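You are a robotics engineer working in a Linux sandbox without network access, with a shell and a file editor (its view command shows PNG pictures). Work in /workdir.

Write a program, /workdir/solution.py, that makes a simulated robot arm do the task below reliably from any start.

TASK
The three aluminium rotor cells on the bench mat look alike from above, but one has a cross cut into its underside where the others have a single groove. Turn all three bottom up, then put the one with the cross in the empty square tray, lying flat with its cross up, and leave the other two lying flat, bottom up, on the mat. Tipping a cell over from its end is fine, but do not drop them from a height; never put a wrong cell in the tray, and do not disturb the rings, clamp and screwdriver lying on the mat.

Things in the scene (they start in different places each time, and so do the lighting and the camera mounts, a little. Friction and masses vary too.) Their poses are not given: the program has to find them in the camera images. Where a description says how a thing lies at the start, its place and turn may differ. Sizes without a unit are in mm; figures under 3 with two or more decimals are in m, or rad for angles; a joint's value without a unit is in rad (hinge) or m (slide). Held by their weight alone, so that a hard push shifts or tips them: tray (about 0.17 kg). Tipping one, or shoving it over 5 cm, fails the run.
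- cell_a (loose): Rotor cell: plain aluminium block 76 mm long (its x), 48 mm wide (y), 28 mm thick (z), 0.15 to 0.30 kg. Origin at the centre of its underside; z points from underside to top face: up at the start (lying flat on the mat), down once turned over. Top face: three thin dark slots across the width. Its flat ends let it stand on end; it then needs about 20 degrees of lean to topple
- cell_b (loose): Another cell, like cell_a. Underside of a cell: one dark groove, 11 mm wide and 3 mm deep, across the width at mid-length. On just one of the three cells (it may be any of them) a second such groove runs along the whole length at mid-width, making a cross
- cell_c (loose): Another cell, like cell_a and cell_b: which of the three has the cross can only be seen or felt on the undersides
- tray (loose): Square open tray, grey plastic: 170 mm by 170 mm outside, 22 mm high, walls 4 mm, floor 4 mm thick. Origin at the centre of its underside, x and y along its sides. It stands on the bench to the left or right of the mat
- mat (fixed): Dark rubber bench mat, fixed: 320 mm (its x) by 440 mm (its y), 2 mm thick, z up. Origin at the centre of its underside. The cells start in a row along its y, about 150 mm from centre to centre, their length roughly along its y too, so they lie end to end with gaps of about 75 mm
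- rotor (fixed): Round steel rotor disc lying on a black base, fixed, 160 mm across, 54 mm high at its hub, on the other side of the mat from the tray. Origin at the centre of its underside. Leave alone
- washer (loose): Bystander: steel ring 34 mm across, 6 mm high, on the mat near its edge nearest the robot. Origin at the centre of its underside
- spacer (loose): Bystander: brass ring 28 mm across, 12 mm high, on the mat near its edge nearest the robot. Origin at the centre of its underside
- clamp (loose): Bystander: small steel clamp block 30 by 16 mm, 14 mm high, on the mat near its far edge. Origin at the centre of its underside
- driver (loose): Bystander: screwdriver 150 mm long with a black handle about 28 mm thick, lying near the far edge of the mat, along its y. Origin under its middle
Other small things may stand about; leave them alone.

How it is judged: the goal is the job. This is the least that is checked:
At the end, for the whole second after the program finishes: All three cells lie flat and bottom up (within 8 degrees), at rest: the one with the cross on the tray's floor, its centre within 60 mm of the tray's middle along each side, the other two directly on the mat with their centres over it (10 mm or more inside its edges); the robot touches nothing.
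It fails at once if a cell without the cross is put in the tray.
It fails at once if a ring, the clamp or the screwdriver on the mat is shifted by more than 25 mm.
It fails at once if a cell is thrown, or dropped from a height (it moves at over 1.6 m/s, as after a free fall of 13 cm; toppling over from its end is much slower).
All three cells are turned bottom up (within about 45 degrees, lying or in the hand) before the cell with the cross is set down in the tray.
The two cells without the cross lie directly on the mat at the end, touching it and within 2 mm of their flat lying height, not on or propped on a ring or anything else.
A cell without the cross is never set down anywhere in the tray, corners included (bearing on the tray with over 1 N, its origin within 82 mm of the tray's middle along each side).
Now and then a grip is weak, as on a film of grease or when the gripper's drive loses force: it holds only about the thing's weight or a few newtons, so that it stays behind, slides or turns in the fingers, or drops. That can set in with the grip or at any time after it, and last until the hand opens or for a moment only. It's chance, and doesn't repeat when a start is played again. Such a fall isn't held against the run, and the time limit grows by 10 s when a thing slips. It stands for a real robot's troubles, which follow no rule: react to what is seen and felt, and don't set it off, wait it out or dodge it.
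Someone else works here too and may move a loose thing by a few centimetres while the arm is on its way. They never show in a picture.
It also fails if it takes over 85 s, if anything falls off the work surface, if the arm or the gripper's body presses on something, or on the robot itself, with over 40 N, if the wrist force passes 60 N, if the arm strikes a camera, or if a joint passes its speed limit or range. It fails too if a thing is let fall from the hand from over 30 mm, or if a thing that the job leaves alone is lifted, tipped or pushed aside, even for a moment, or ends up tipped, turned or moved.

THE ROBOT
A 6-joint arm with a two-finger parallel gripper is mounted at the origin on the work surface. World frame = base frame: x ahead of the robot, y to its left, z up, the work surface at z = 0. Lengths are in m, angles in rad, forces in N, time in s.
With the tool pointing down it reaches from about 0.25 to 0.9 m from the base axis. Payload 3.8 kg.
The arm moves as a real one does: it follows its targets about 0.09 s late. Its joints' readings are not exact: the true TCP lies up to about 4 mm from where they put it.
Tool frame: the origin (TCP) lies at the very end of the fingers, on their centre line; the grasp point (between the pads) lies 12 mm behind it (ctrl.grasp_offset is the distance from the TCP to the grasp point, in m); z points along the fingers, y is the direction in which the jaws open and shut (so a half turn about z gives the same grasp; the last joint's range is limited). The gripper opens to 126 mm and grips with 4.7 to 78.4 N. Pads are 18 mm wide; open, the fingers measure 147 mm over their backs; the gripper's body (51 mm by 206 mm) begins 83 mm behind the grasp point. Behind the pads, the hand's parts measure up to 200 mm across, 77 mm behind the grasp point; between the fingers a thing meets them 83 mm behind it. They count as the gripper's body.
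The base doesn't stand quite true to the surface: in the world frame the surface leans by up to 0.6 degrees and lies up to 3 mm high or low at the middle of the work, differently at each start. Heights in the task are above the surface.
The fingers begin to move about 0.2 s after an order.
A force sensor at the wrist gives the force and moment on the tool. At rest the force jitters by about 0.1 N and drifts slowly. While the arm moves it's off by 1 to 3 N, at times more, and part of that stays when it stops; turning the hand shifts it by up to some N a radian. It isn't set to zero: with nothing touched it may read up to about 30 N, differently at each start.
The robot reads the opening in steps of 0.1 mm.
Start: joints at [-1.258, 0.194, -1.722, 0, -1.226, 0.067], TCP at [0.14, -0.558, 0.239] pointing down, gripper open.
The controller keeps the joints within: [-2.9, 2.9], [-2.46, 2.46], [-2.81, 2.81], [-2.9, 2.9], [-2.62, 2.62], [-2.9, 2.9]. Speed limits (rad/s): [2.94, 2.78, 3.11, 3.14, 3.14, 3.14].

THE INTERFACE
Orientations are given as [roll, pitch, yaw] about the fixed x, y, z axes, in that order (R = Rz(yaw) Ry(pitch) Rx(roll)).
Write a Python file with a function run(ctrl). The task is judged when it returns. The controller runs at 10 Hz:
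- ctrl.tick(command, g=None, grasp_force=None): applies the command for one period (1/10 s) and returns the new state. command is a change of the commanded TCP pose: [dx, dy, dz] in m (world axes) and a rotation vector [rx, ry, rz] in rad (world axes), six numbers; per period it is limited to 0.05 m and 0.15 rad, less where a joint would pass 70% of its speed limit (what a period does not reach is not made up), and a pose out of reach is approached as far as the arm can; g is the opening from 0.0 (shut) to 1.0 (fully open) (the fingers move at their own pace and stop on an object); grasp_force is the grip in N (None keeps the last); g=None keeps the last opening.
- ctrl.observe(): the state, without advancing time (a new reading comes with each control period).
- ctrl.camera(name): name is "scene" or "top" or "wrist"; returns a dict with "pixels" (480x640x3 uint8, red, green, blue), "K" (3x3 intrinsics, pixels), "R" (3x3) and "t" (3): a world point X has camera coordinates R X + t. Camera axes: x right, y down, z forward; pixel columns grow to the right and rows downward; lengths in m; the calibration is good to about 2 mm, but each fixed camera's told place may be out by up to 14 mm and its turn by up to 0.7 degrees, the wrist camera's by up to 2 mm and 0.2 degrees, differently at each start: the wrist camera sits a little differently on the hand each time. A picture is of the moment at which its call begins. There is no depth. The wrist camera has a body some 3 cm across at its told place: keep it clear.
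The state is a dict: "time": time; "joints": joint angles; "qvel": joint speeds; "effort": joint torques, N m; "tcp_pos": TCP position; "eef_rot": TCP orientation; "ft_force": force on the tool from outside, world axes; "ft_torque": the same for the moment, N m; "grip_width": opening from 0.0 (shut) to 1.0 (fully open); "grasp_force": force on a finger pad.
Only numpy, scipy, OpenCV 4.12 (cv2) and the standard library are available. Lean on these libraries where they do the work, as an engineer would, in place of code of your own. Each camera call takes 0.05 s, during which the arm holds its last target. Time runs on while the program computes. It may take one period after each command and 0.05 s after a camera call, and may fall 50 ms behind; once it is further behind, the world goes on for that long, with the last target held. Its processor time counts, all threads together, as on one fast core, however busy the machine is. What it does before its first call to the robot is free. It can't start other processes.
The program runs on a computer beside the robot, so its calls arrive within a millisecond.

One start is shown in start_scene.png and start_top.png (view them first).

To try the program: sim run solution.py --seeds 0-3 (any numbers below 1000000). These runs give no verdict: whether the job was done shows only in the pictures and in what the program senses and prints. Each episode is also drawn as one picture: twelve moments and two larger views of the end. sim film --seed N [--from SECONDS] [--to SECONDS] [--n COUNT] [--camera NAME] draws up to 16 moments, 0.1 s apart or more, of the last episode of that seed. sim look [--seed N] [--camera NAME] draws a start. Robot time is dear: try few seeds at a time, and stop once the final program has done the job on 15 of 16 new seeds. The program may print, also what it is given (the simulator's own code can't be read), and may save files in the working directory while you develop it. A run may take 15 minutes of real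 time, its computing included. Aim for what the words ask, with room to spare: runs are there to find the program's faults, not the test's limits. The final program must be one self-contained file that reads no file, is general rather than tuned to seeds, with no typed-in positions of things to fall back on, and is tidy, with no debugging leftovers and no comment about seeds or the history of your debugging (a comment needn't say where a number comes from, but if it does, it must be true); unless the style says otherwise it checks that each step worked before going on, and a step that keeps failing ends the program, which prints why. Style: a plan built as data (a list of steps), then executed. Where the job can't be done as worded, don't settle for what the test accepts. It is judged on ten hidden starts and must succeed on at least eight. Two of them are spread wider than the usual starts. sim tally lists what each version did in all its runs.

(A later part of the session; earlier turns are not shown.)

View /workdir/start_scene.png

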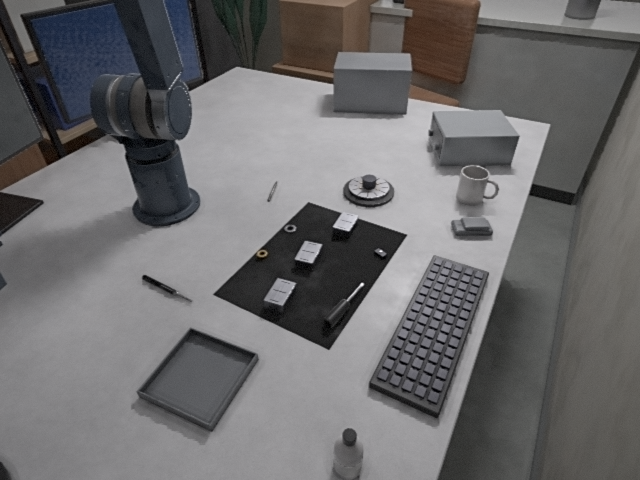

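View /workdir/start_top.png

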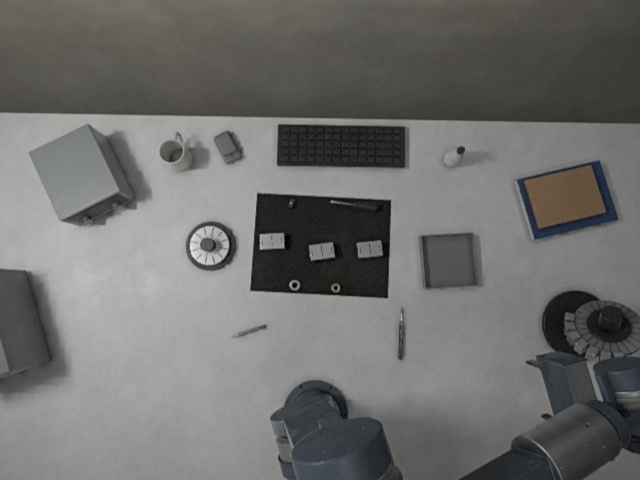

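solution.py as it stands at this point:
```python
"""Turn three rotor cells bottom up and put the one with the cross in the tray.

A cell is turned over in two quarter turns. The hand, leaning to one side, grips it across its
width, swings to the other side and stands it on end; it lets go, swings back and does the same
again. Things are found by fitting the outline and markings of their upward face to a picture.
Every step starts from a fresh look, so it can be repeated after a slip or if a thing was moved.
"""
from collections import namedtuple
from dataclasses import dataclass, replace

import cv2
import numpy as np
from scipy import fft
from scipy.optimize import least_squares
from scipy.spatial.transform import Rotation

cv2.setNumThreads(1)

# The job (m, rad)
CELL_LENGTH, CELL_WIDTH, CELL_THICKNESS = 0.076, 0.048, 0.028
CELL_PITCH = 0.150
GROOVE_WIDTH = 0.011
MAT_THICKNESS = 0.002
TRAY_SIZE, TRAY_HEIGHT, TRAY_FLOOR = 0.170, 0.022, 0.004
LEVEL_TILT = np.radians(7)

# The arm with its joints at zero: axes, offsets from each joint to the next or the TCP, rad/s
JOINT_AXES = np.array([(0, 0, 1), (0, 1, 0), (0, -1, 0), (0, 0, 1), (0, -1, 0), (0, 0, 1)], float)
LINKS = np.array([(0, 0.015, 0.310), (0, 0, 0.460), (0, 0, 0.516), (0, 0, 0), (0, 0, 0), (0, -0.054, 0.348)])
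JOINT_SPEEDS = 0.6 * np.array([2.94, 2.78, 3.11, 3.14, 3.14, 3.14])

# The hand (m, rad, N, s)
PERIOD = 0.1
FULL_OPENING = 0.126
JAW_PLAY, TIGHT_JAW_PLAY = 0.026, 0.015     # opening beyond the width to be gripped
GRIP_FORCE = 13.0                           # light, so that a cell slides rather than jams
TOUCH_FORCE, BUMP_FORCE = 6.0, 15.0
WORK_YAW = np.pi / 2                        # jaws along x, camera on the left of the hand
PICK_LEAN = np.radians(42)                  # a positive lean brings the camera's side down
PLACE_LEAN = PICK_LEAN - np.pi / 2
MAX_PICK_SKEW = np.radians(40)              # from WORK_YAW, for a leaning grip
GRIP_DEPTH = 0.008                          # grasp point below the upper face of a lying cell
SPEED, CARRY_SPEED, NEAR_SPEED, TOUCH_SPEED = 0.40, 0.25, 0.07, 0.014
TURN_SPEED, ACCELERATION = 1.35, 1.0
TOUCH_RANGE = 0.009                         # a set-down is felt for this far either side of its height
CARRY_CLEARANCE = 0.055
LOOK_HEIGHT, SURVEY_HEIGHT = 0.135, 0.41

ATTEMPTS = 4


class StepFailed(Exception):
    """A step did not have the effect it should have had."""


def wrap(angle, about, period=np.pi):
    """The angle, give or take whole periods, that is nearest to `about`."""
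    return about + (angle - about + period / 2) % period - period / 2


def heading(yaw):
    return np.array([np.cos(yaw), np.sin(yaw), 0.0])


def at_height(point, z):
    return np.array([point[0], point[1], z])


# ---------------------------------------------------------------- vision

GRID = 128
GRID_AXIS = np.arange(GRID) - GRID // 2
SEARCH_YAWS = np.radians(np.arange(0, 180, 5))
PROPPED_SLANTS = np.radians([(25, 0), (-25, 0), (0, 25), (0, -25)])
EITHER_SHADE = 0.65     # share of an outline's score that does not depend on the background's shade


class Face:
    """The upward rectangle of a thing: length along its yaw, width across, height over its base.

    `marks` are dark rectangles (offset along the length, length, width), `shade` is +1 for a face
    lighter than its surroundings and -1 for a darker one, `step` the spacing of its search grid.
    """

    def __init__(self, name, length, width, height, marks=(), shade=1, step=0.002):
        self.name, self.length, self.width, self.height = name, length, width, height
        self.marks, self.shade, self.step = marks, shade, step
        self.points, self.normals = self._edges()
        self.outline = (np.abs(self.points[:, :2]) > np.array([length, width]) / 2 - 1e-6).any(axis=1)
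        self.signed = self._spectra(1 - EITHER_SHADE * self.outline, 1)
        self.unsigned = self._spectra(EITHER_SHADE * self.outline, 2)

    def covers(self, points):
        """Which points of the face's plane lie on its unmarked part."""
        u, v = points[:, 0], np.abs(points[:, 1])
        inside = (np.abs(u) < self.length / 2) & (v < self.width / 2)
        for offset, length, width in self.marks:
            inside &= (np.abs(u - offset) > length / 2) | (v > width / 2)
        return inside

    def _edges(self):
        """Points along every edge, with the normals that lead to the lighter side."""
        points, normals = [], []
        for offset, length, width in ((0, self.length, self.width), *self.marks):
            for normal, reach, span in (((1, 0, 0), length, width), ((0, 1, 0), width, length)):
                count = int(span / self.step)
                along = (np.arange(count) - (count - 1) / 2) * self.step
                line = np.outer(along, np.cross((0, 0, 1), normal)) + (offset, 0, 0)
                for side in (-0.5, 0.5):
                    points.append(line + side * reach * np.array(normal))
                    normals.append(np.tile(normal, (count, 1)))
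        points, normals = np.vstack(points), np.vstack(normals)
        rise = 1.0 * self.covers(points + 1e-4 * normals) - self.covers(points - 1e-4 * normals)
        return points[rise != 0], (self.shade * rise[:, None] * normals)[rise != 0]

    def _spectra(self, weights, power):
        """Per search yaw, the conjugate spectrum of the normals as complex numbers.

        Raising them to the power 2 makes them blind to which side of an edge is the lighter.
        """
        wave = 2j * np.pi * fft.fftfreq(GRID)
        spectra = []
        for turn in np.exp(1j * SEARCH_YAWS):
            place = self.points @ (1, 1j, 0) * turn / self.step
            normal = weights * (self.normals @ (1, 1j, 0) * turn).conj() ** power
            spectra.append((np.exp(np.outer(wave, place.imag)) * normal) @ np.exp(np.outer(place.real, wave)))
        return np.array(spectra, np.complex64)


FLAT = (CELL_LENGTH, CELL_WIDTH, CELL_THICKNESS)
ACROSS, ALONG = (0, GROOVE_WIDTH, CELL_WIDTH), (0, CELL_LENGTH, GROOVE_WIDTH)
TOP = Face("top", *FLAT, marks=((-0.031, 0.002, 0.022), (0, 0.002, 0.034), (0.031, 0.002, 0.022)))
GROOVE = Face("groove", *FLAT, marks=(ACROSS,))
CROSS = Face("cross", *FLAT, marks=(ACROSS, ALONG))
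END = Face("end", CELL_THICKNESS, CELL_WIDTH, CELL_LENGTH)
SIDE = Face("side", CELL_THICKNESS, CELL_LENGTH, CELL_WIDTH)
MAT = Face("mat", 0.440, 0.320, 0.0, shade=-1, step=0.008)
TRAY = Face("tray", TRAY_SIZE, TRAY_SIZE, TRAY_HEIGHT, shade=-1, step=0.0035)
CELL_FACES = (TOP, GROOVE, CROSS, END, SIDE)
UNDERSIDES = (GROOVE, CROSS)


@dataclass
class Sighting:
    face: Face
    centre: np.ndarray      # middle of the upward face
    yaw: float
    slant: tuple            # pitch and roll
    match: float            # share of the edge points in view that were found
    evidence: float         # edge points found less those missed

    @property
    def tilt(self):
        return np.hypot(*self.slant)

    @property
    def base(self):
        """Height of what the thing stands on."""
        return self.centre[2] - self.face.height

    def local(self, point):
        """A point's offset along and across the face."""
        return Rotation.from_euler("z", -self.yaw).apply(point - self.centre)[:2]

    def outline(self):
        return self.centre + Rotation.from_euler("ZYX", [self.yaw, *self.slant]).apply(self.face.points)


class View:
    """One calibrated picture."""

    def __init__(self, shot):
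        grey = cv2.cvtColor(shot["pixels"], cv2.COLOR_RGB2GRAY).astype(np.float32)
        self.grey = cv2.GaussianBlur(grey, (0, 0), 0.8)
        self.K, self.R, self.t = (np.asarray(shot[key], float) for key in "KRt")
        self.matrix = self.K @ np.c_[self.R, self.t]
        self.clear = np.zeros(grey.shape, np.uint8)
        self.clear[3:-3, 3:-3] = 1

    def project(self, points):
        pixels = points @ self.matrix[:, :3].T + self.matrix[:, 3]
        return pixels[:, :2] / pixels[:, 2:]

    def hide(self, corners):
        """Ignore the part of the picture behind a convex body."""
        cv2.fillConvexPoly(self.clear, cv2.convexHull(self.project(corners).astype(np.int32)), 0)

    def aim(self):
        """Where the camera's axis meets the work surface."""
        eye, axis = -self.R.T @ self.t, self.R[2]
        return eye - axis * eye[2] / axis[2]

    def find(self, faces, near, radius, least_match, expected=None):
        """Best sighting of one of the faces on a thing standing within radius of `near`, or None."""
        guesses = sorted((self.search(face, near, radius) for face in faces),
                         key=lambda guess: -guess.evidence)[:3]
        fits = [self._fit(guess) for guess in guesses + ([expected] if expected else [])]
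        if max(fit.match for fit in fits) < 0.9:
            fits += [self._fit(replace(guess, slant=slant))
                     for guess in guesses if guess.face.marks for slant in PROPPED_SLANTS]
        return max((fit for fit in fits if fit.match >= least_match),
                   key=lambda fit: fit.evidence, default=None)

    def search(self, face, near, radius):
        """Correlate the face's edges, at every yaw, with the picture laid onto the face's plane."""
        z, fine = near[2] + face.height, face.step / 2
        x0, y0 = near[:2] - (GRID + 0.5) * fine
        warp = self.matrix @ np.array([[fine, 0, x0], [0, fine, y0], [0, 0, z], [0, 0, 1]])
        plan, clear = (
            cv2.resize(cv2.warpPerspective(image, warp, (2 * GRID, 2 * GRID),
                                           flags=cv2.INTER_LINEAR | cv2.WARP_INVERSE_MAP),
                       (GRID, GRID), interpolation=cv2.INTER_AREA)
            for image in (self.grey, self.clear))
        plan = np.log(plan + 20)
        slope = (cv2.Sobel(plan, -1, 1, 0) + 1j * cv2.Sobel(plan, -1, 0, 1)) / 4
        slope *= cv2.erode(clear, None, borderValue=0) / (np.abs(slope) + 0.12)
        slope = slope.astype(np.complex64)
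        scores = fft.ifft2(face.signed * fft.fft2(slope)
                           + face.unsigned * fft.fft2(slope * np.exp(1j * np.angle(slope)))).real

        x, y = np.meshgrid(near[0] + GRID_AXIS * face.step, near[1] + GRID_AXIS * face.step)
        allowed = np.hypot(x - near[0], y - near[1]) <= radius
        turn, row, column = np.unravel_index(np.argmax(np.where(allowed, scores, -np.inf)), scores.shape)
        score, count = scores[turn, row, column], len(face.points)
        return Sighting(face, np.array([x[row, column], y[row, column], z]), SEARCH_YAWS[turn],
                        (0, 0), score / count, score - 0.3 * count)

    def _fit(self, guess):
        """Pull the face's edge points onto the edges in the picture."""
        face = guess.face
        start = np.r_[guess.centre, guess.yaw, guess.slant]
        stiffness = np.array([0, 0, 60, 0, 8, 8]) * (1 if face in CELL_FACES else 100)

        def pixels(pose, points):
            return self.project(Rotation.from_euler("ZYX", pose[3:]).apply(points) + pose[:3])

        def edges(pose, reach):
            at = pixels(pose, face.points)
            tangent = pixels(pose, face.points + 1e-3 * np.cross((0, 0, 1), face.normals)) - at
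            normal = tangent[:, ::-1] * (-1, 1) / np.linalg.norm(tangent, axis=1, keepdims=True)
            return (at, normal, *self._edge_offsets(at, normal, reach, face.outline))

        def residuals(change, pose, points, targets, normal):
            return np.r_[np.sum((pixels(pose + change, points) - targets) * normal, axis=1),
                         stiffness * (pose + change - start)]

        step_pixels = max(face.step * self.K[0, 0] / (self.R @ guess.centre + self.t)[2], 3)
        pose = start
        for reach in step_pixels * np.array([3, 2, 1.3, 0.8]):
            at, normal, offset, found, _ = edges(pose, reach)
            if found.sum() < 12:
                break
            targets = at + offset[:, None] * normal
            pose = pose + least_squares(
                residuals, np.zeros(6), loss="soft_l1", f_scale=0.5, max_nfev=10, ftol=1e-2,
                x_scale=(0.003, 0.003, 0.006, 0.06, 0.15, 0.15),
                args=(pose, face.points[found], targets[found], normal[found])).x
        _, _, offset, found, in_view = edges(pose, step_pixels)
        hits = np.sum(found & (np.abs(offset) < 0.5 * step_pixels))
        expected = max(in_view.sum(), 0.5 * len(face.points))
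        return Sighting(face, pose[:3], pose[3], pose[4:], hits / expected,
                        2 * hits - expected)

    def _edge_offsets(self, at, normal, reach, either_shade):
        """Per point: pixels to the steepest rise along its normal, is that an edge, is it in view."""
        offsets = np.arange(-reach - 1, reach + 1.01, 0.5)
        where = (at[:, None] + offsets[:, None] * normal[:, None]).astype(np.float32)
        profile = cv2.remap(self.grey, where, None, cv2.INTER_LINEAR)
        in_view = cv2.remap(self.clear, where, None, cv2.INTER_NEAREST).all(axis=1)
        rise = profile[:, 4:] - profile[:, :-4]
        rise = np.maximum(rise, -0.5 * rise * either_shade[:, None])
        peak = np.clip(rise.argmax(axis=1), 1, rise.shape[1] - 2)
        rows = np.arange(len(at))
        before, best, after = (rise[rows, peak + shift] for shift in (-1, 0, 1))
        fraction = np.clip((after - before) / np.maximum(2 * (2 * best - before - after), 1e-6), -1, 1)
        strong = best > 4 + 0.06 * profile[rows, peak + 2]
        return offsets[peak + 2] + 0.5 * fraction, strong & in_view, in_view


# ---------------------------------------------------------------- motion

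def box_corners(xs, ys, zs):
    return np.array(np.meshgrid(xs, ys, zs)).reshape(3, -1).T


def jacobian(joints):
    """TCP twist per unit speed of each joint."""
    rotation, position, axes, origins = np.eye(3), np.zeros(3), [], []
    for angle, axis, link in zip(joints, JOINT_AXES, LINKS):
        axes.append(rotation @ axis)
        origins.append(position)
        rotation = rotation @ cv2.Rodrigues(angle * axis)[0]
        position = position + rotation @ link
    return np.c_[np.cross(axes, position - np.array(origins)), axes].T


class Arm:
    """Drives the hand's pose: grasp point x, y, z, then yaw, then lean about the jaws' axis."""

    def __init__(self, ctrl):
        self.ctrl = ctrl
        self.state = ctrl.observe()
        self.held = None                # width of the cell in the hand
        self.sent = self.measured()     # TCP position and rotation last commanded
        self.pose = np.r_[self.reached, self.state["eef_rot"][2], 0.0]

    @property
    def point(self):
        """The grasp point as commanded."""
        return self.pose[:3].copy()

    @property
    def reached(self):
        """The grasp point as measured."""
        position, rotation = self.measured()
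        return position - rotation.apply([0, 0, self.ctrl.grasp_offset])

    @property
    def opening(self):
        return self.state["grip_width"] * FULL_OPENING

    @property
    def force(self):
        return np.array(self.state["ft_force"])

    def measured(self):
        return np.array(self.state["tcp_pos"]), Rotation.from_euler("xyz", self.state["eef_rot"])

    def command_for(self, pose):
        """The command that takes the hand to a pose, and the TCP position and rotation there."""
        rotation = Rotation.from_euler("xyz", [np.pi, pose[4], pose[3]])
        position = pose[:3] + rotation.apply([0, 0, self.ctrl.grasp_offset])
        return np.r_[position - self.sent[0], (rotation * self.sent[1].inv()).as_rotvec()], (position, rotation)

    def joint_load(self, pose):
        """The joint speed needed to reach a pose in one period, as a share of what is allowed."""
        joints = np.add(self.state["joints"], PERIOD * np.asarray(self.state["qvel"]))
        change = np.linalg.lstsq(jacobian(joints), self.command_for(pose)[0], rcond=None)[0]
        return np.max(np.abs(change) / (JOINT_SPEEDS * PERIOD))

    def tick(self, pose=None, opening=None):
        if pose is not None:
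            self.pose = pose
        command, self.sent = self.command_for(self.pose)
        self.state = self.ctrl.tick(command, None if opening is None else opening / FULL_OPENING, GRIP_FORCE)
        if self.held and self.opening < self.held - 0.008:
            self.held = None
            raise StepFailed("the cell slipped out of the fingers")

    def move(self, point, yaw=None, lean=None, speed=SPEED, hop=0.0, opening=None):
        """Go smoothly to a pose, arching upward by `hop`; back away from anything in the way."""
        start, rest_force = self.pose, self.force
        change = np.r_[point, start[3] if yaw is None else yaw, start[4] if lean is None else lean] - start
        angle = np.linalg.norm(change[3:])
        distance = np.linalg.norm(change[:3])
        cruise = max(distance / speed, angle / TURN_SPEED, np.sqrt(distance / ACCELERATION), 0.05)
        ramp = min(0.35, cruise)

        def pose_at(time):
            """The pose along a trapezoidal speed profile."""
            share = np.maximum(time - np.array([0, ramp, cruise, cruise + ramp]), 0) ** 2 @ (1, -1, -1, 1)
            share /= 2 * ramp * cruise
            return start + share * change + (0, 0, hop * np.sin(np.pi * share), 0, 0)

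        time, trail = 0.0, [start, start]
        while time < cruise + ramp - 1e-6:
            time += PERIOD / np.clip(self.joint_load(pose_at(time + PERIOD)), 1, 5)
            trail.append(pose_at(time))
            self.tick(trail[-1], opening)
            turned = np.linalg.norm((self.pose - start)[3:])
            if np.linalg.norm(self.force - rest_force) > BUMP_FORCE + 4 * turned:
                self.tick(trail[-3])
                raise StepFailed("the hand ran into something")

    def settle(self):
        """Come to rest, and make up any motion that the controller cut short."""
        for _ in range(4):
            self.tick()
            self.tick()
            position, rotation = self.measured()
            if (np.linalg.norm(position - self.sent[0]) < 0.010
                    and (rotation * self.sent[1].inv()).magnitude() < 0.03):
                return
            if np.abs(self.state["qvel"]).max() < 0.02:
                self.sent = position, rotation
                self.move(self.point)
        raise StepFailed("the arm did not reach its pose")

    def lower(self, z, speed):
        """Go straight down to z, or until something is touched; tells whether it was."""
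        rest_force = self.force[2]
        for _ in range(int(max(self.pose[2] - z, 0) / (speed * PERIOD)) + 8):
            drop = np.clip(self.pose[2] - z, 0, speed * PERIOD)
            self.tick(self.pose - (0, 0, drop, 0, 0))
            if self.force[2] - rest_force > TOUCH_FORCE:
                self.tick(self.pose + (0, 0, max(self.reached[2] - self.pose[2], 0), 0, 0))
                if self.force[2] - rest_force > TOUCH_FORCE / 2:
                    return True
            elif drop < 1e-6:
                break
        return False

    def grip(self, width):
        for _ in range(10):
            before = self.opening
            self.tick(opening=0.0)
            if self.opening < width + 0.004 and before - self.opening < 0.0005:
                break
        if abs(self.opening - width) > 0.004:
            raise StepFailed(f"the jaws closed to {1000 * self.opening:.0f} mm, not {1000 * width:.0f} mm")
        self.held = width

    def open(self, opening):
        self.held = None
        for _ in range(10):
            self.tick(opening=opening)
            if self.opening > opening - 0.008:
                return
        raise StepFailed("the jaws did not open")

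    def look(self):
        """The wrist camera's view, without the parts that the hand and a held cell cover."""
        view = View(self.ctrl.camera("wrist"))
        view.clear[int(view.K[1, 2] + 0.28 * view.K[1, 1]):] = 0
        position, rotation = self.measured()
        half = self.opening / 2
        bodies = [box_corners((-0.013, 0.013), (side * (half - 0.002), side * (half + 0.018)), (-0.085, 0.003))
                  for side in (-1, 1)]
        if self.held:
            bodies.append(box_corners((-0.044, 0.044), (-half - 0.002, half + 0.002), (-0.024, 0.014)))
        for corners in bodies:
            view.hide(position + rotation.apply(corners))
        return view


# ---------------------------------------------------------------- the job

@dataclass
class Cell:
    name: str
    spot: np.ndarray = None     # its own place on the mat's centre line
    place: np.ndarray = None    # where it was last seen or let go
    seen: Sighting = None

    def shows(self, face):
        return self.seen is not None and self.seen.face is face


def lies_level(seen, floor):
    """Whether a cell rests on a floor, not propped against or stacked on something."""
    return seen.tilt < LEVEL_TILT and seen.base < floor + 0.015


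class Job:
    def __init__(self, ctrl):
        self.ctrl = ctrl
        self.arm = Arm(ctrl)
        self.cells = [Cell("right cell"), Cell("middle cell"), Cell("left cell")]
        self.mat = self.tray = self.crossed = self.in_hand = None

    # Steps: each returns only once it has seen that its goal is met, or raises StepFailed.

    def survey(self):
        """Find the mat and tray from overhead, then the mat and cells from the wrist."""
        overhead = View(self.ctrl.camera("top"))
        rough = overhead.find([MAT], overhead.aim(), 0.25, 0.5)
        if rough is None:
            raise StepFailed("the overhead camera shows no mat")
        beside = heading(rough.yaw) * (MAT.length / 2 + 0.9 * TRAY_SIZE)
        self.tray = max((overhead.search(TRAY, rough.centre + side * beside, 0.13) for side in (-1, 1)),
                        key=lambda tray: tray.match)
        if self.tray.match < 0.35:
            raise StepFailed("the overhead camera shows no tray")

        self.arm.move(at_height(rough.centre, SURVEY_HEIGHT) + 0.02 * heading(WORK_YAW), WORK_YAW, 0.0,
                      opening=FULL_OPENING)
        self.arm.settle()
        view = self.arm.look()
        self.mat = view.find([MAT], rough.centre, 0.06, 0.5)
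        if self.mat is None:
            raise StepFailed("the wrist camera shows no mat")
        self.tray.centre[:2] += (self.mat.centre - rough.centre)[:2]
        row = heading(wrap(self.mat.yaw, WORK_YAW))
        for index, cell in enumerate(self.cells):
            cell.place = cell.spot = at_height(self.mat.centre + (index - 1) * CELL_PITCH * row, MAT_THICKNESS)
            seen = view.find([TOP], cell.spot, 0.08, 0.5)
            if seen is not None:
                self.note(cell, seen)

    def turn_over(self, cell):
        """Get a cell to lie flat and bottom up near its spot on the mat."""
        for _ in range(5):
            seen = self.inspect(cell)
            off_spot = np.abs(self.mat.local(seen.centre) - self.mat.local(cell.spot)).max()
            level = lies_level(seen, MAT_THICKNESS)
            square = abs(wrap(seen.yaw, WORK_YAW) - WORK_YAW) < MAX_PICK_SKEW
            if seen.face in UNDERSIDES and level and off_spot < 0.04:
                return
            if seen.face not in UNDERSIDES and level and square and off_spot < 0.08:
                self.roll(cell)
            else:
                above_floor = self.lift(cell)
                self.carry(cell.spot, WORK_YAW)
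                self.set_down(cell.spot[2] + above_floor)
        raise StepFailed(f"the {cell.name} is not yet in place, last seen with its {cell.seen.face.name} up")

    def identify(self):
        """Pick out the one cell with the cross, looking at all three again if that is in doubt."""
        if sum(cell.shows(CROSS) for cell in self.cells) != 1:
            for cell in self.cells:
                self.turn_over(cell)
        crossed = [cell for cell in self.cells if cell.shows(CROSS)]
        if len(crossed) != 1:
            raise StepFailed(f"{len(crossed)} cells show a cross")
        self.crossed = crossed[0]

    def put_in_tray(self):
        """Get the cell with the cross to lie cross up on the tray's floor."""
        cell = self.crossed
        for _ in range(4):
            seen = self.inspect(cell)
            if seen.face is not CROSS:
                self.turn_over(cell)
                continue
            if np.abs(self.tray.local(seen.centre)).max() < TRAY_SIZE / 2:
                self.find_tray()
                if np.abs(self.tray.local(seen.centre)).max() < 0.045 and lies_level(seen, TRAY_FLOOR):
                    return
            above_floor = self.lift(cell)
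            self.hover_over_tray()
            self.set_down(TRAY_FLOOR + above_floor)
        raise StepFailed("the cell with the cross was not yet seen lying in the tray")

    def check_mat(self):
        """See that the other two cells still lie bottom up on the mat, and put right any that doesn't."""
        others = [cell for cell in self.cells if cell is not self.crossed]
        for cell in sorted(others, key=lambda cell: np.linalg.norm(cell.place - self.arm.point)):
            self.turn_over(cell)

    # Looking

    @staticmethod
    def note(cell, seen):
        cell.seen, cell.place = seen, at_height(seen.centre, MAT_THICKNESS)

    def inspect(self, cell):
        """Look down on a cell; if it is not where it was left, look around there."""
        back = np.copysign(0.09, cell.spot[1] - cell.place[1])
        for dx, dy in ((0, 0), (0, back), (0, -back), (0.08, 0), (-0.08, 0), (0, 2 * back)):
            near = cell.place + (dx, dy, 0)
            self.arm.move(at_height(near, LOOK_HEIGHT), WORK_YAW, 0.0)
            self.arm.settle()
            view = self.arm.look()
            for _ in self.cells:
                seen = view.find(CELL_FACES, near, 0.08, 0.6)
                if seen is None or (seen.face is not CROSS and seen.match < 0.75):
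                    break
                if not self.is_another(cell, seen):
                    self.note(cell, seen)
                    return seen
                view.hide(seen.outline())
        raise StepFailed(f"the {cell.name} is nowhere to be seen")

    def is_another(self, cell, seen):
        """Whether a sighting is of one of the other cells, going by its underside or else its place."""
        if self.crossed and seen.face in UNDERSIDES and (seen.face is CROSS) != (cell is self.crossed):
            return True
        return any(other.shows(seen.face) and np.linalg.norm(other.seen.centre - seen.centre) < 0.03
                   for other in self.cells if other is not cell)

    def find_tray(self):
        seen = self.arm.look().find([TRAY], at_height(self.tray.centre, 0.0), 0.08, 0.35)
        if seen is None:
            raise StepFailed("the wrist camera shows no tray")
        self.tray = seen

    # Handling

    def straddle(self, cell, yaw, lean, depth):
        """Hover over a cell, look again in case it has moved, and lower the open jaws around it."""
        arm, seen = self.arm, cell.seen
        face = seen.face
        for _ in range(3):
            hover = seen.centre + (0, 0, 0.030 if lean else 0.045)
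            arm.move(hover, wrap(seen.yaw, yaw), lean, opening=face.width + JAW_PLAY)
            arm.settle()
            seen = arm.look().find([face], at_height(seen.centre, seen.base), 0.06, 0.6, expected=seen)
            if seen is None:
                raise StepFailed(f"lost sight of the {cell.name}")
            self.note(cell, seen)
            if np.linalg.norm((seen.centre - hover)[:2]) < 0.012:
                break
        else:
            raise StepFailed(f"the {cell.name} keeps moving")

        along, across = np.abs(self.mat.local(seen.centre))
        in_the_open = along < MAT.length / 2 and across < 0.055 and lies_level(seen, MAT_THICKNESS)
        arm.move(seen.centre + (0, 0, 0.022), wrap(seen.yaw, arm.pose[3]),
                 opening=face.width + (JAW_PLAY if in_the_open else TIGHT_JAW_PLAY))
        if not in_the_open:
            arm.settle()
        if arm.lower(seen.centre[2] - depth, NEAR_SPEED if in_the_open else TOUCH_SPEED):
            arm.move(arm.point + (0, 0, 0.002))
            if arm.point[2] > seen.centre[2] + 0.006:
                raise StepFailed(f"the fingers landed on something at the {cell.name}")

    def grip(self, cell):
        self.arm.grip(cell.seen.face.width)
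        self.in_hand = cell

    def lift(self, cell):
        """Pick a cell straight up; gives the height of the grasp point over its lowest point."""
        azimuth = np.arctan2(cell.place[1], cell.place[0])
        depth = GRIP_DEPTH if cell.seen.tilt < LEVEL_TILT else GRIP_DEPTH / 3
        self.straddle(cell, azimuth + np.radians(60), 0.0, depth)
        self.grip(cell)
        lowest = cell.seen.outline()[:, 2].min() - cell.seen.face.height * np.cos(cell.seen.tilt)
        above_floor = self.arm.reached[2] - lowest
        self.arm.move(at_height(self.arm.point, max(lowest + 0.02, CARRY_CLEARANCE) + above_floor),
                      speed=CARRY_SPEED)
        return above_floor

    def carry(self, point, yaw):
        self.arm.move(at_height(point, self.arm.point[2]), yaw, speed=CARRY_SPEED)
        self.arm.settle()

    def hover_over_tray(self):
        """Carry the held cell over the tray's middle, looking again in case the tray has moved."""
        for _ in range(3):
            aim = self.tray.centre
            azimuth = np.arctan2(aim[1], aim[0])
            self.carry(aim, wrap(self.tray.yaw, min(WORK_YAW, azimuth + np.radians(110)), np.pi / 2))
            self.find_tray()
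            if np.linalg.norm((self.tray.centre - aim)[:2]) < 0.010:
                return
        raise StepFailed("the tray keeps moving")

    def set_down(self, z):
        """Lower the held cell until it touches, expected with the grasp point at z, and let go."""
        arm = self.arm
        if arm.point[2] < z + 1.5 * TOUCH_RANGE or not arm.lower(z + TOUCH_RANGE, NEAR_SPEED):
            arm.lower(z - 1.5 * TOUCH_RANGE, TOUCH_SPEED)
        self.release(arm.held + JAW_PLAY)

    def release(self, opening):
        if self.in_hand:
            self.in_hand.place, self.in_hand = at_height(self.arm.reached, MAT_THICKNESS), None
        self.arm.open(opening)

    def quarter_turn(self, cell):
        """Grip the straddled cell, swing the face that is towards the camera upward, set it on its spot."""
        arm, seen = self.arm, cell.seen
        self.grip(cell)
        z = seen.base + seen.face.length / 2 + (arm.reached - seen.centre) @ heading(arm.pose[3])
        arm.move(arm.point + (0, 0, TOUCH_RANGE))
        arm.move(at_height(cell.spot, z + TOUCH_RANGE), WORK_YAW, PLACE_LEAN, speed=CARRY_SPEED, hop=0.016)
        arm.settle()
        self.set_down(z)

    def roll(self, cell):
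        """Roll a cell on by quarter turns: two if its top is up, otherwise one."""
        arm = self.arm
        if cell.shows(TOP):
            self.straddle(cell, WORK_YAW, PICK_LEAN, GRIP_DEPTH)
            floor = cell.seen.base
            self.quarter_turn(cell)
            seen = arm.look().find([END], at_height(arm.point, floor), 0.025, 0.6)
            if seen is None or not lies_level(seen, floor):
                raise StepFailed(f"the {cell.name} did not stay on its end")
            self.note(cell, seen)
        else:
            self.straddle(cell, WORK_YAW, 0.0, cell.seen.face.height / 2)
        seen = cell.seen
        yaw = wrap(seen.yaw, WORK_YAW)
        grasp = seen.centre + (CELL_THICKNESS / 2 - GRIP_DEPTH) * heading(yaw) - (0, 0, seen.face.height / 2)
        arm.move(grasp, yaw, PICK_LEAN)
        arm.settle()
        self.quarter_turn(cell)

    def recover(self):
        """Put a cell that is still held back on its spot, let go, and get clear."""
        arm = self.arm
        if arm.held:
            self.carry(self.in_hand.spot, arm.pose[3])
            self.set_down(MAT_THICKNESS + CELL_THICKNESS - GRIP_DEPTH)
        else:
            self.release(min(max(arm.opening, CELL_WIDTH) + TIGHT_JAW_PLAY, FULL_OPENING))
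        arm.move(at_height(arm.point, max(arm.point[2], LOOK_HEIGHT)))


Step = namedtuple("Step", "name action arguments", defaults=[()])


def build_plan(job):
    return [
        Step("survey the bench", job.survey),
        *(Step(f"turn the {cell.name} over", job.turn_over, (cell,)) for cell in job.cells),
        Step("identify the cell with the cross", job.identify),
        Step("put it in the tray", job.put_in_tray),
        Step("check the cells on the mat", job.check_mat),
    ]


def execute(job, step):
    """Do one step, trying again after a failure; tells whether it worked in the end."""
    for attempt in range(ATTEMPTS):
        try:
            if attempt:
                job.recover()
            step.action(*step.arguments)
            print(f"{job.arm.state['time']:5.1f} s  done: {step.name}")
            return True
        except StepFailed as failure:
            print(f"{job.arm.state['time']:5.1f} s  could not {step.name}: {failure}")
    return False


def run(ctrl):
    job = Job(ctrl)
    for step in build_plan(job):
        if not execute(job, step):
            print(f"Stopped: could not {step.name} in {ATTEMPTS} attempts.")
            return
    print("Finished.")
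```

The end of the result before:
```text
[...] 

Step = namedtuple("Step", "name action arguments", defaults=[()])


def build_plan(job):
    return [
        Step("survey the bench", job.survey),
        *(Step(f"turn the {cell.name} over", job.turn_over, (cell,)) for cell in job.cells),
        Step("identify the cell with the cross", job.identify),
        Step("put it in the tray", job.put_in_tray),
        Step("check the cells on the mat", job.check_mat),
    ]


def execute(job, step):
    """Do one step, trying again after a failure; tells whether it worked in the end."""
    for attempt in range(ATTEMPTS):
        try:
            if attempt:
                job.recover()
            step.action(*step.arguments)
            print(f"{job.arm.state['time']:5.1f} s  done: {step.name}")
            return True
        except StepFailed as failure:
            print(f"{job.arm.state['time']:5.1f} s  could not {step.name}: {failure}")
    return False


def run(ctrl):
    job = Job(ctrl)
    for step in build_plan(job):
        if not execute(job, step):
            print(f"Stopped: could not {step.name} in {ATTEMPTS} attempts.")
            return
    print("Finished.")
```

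```bash
cd /workdir; python3 - <<'E'
s=open('solution.py').read()
def rep(a,b):
    global s
    assert s.count(a)==1,a
    s=s.replace(a,b)
rep('''        if self.held and self.opening < self.held - 0.008:
            self.held = None
''','''        if self.held and self.opening < self.held - 0.003:
            width, self.held = self.held, None
            clear_of_it = max(self.reached[2] - self.pose[2], 0) + 0.004
            self.tick(self.pose + (0, 0, clear_of_it, 0, 0), width + TIGHT_JAW_PLAY)
''')
rep("        self.held = width\n","        self.held = min(width, self.opening)\n")
rep("# a set-down is felt for this far either side of its height","# a set-down goes by touch from this far above its height")
rep("    def outline(self):","    def edge_points(self):")
s=s.replace("seen.outline()","seen.edge_points()")
rep("aim)[:2]) < 0.010","aim)[:2]) < 0.015")
rep('''pose[4:], hits / expected,
                        2 * hits - expected)''','''pose[4:], hits / expected, 2 * hits - expected)''')
open('solution.py','w').write(s)
E
sim run solution.py --seeds 100-107 | grep -v 'done: \(surv\|ident\|turn\|put\)'
```

```text
seed 100: ran (57.15 s)
  peaks (forces smoothed over 0.04 s; joint_speed as a share of its limit): {'wrist_N': 23.39, 'joint_speed': 0.62}
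  printed:
     55.8 s  done: check the cells on the mat
    Finished.
seed 101: ran (59.85 s)
  peaks (forces smoothed over 0.04 s; joint_speed as a share of its limit): {'wrist_N': 25.35, 'joint_speed': 0.62}
  printed:
     37.3 s  could not turn the left cell over: the left cell did not stay on its end
     58.5 s  done: check the cells on the mat
    Finished.
seed 102: ran (61.1 s)
  peaks (forces smoothed over 0.04 s; joint_speed as a share of its limit): {'wrist_N': 25.21, 'joint_speed': 0.62}; upsets: ['tray was moved 26 mm at 30.9 s']
  printed:
     37.1 s  could not turn the left cell over: the left cell did not stay on its end
     59.8 s  done: check the cells on the mat
    Finished.
seed 103: ran (57.8 s)
  peaks (forces smoothed over 0.04 s; joint_speed as a share of its limit): {'wrist_N': 30.29, 'joint_speed': 0.62}; upsets: ['tray was moved 18 mm at 4.0 s']
  printed:
     56.5 s  done: check the cells on the mat
    Finished.
seed 104: ran (61.65 s)
  peaks (forces smoothed over 0.04 s; joint_speed as a share of its limit): {'wrist_N': 26.08, 'joint_speed': 0.62}
  printed:
     38.3 s  could not turn the left cell over: the left cell did not stay on its end
     60.3 s  done: check the cells on the mat
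    Finished.
seed 105: ran (56.46 s, 0.06 s of it while the program computed)
  peaks (forces smoothed over 0.04 s; joint_speed as a share of its limit): {'wrist_N': 24.42, 'joint_speed': 0.62}; upsets: ['tray was moved 29 mm at 32.2 s']
  printed:
     55.1 s  done: check the cells on the mat
    Finished.
seed 106: ran (55.82 s, 0.07 s of it while the program computed)
  peaks (forces smoothed over 0.04 s; joint_speed as a share of its limit): {'wrist_N': 27.1, 'joint_speed': 0.62}
  printed:
     54.5 s  done: check the cells on the mat
    Finished.
seed 107: ran (55.63 s, 0.07 s of it while the program computed)
  peaks (forces smoothed over 0.04 s; joint_speed as a share of its limit): {'wrist_N': 27.77, 'joint_speed': 0.62}
  printed:
     54.3 s  done: check the cells on the mat
    Finished.
seed 100 drawn, picture: /workdir/pics/film_23_100.png
seed 101 drawn, picture: /workdir/pics/film_23_101.png
seed 102 drawn, picture: /workdir/pics/film_23_102.png
seed 103 drawn, picture: /workdir/pics/film_23_103.png
seed 104 drawn, picture: /workdir/pics/film_23_104.png
seed 105 drawn, picture: /workdir/pics/film_23_105.png
seed 106 drawn, picture: /workdir/pics/film_23_106.png
seed 107 drawn, picture: /workdir/pics/film_23_107.png
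8 run
```

```bash
cd /workdir; for s in 101 102 104; do sim film --seed $s --from $([ $s = 104 ] && echo 37.6 || echo 36.5) --to $([ $s = 104 ] && echo 38.8 || echo 37.7) --n 4 --camera wrist; done; python3 -c "
import cv2,glob,numpy as np
cv2.imwrite('d/m.png',np.vstack([cv2.imread(glob.glob(f'pics/part_*_{s}.png')[0]) for s in (101,102,104)]))"
```

View /workdir/d/m.png

```text
picture: /workdir/pics/part_3_101.png
picture: /workdir/pics/part_4_102.png
picture: /workdir/pics/part_5_104.png
```

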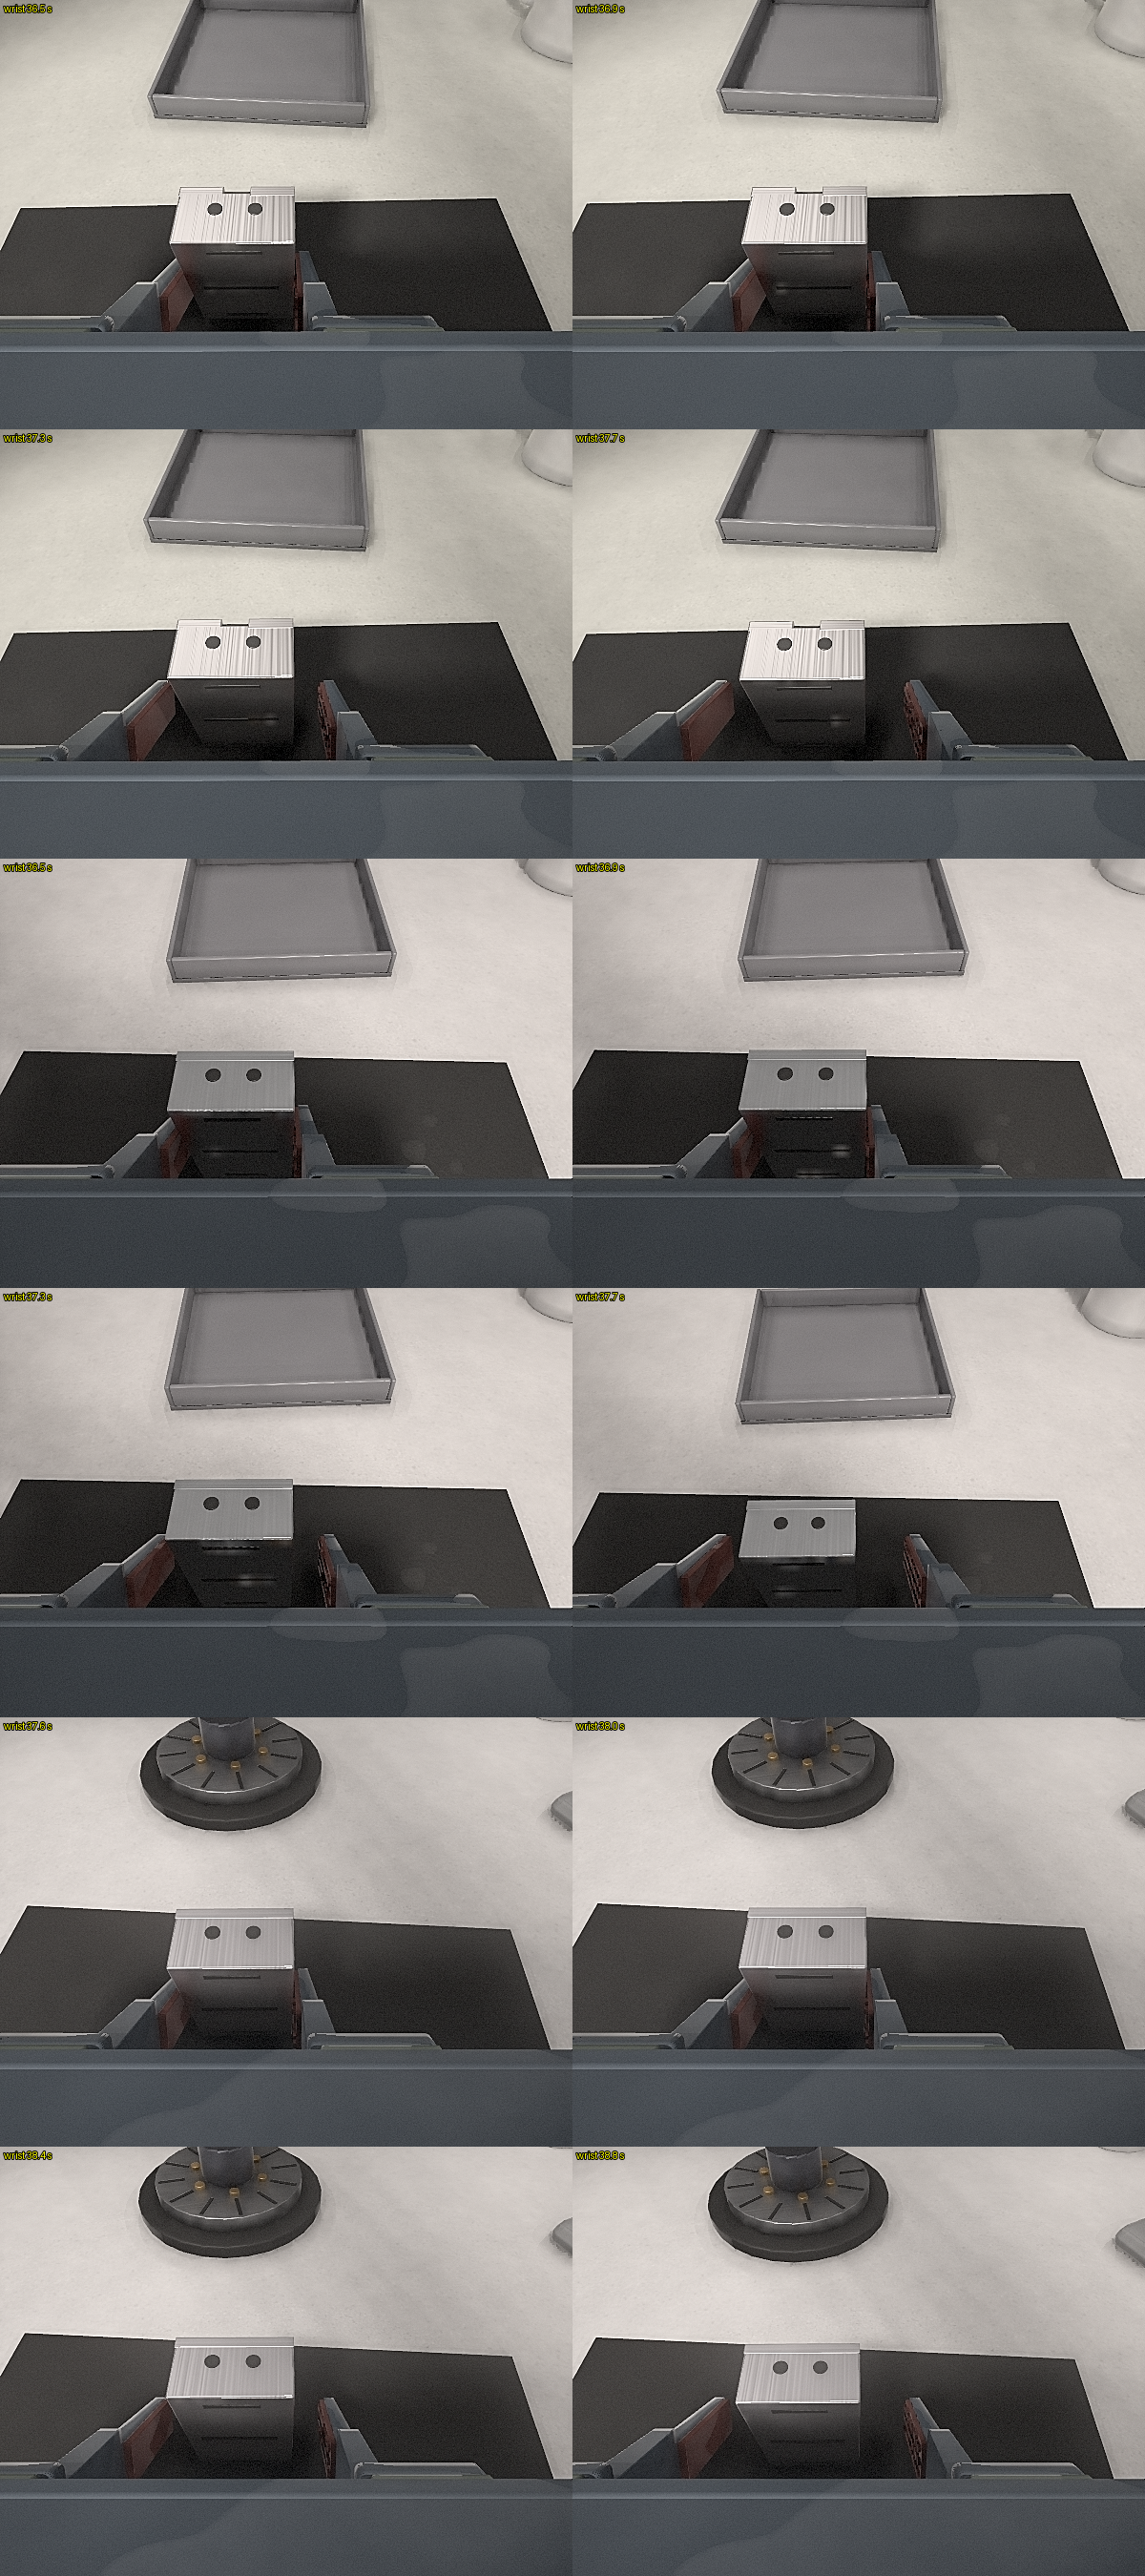

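```bash
cd /workdir; python3 - <<'E'
s=open('solution.py').read()
def rep(a,b):
    global s
    assert s.count(a)==1,a
    s=s.replace(a,b)
rep('''            seen = arm.look().find([END]''','''            arm.move(at_height(arm.point, max(arm.point[2], floor + CELL_LENGTH / 2)), lean=CHECK_LEAN)
            seen = arm.look().find([END]''')
rep('''MAX_PICK_SKEW =''','''CHECK_LEAN = np.radians(-28)                # puts the camera over the grasp point
MAX_PICK_SKEW =''')
open('solution.py','w').write(s)
E
sim run solution.py --seeds 200-207 | grep -v 'done: \(surv\|ident\|turn\|put\)'
```

```text
seed 200: ran (69.65 s)
  peaks (forces smoothed over 0.04 s; joint_speed as a share of its limit): {'wrist_N': 29.72, 'joint_speed': 0.62}
  printed:
     10.7 s  could not turn the right cell over: the right cell did not stay on its end
     38.8 s  could not turn the left cell over: the cell slipped out of the fingers
     46.9 s  could not turn the left cell over: the left cell did not stay on its end
     68.3 s  done: check the cells on the mat
    Finished.
seed 201: ran (59.25 s)
  peaks (forces smoothed over 0.04 s; joint_speed as a share of its limit): {'wrist_N': 24.63, 'joint_speed': 0.62}
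  printed:
     57.9 s  done: check the cells on the mat
    Finished.
seed 202: ran (59.85 s)
  peaks (forces smoothed over 0.04 s; joint_speed as a share of its limit): {'wrist_N': 25.83, 'joint_speed': 0.63}
  printed:
     58.5 s  done: check the cells on the mat
    Finished.
seed 203: ran (65.6 s)
  peaks (forces smoothed over 0.04 s; joint_speed as a share of its limit): {'wrist_N': 28.55, 'joint_speed': 0.62}; upsets: ['tray was moved 23 mm at 57.0 s']
  printed:
     13.2 s  could not turn the right cell over: the hand ran into something
     13.7 s  could not turn the right cell over: the hand ran into something
     64.2 s  done: check the cells on the mat
    Finished.
seed 204: ran (69.25 s)
  peaks (forces smoothed over 0.04 s; joint_speed as a share of its limit): {'wrist_N': 26.47, 'joint_speed': 0.62}
  printed:
     10.8 s  could not turn the right cell over: the right cell did not stay on its end
     28.5 s  could not turn the middle cell over: the middle cell did not stay on its end
     45.9 s  could not turn the left cell over: the left cell did not stay on its end
     67.9 s  done: check the cells on the mat
    Finished.
seed 205: ran (62.46 s, 0.06 s of it while the program computed)
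  peaks (forces smoothed over 0.04 s; joint_speed as a share of its limit): {'wrist_N': 25.39, 'joint_speed': 0.62}; upsets: ['tray was moved 21 mm at 5.2 s']
  printed:
     10.6 s  could not turn the right cell over: the right cell did not stay on its end
     61.1 s  done: check the cells on the mat
    Finished.
seed 206: ran (65.8 s)
  peaks (forces smoothed over 0.04 s; joint_speed as a share of its limit): {'wrist_N': 28.48, 'joint_speed': 0.62}; upsets: ['tray was moved 22 mm at 56.7 s']
  printed:
     24.2 s  could not turn the middle cell over: the middle cell did not stay on its end
     41.6 s  could not turn the left cell over: the left cell did not stay on its end
     64.5 s  done: check the cells on the mat
    Finished.
seed 207: ran (64.2 s, 0.1 s of it while the program computed)
  peaks (forces smoothed over 0.04 s; joint_speed as a share of its limit): {'wrist_N': 28.04, 'joint_speed': 0.62}; upsets: ['tray was moved 16 mm at 38.5 s']
  printed:
     13.1 s  could not turn the right cell over: the hand ran into something
     13.4 s  could not turn the right cell over: the hand ran into something
     62.8 s  done: check the cells on the mat
    Finished.
seed 200 drawn, picture: /workdir/pics/film_31_200.png
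seed 201 drawn, picture: /workdir/pics/film_31_201.png
seed 202 drawn, picture: /workdir/pics/film_31_202.png
seed 203 drawn, picture: /workdir/pics/film_31_203.png
seed 204 drawn, picture: /workdir/pics/film_31_204.png
seed 205 drawn, picture: /workdir/pics/film_31_205.png
seed 206 drawn, picture: /workdir/pics/film_31_206.png
seed 207 drawn, picture: /workdir/pics/film_31_207.png
8 run
```

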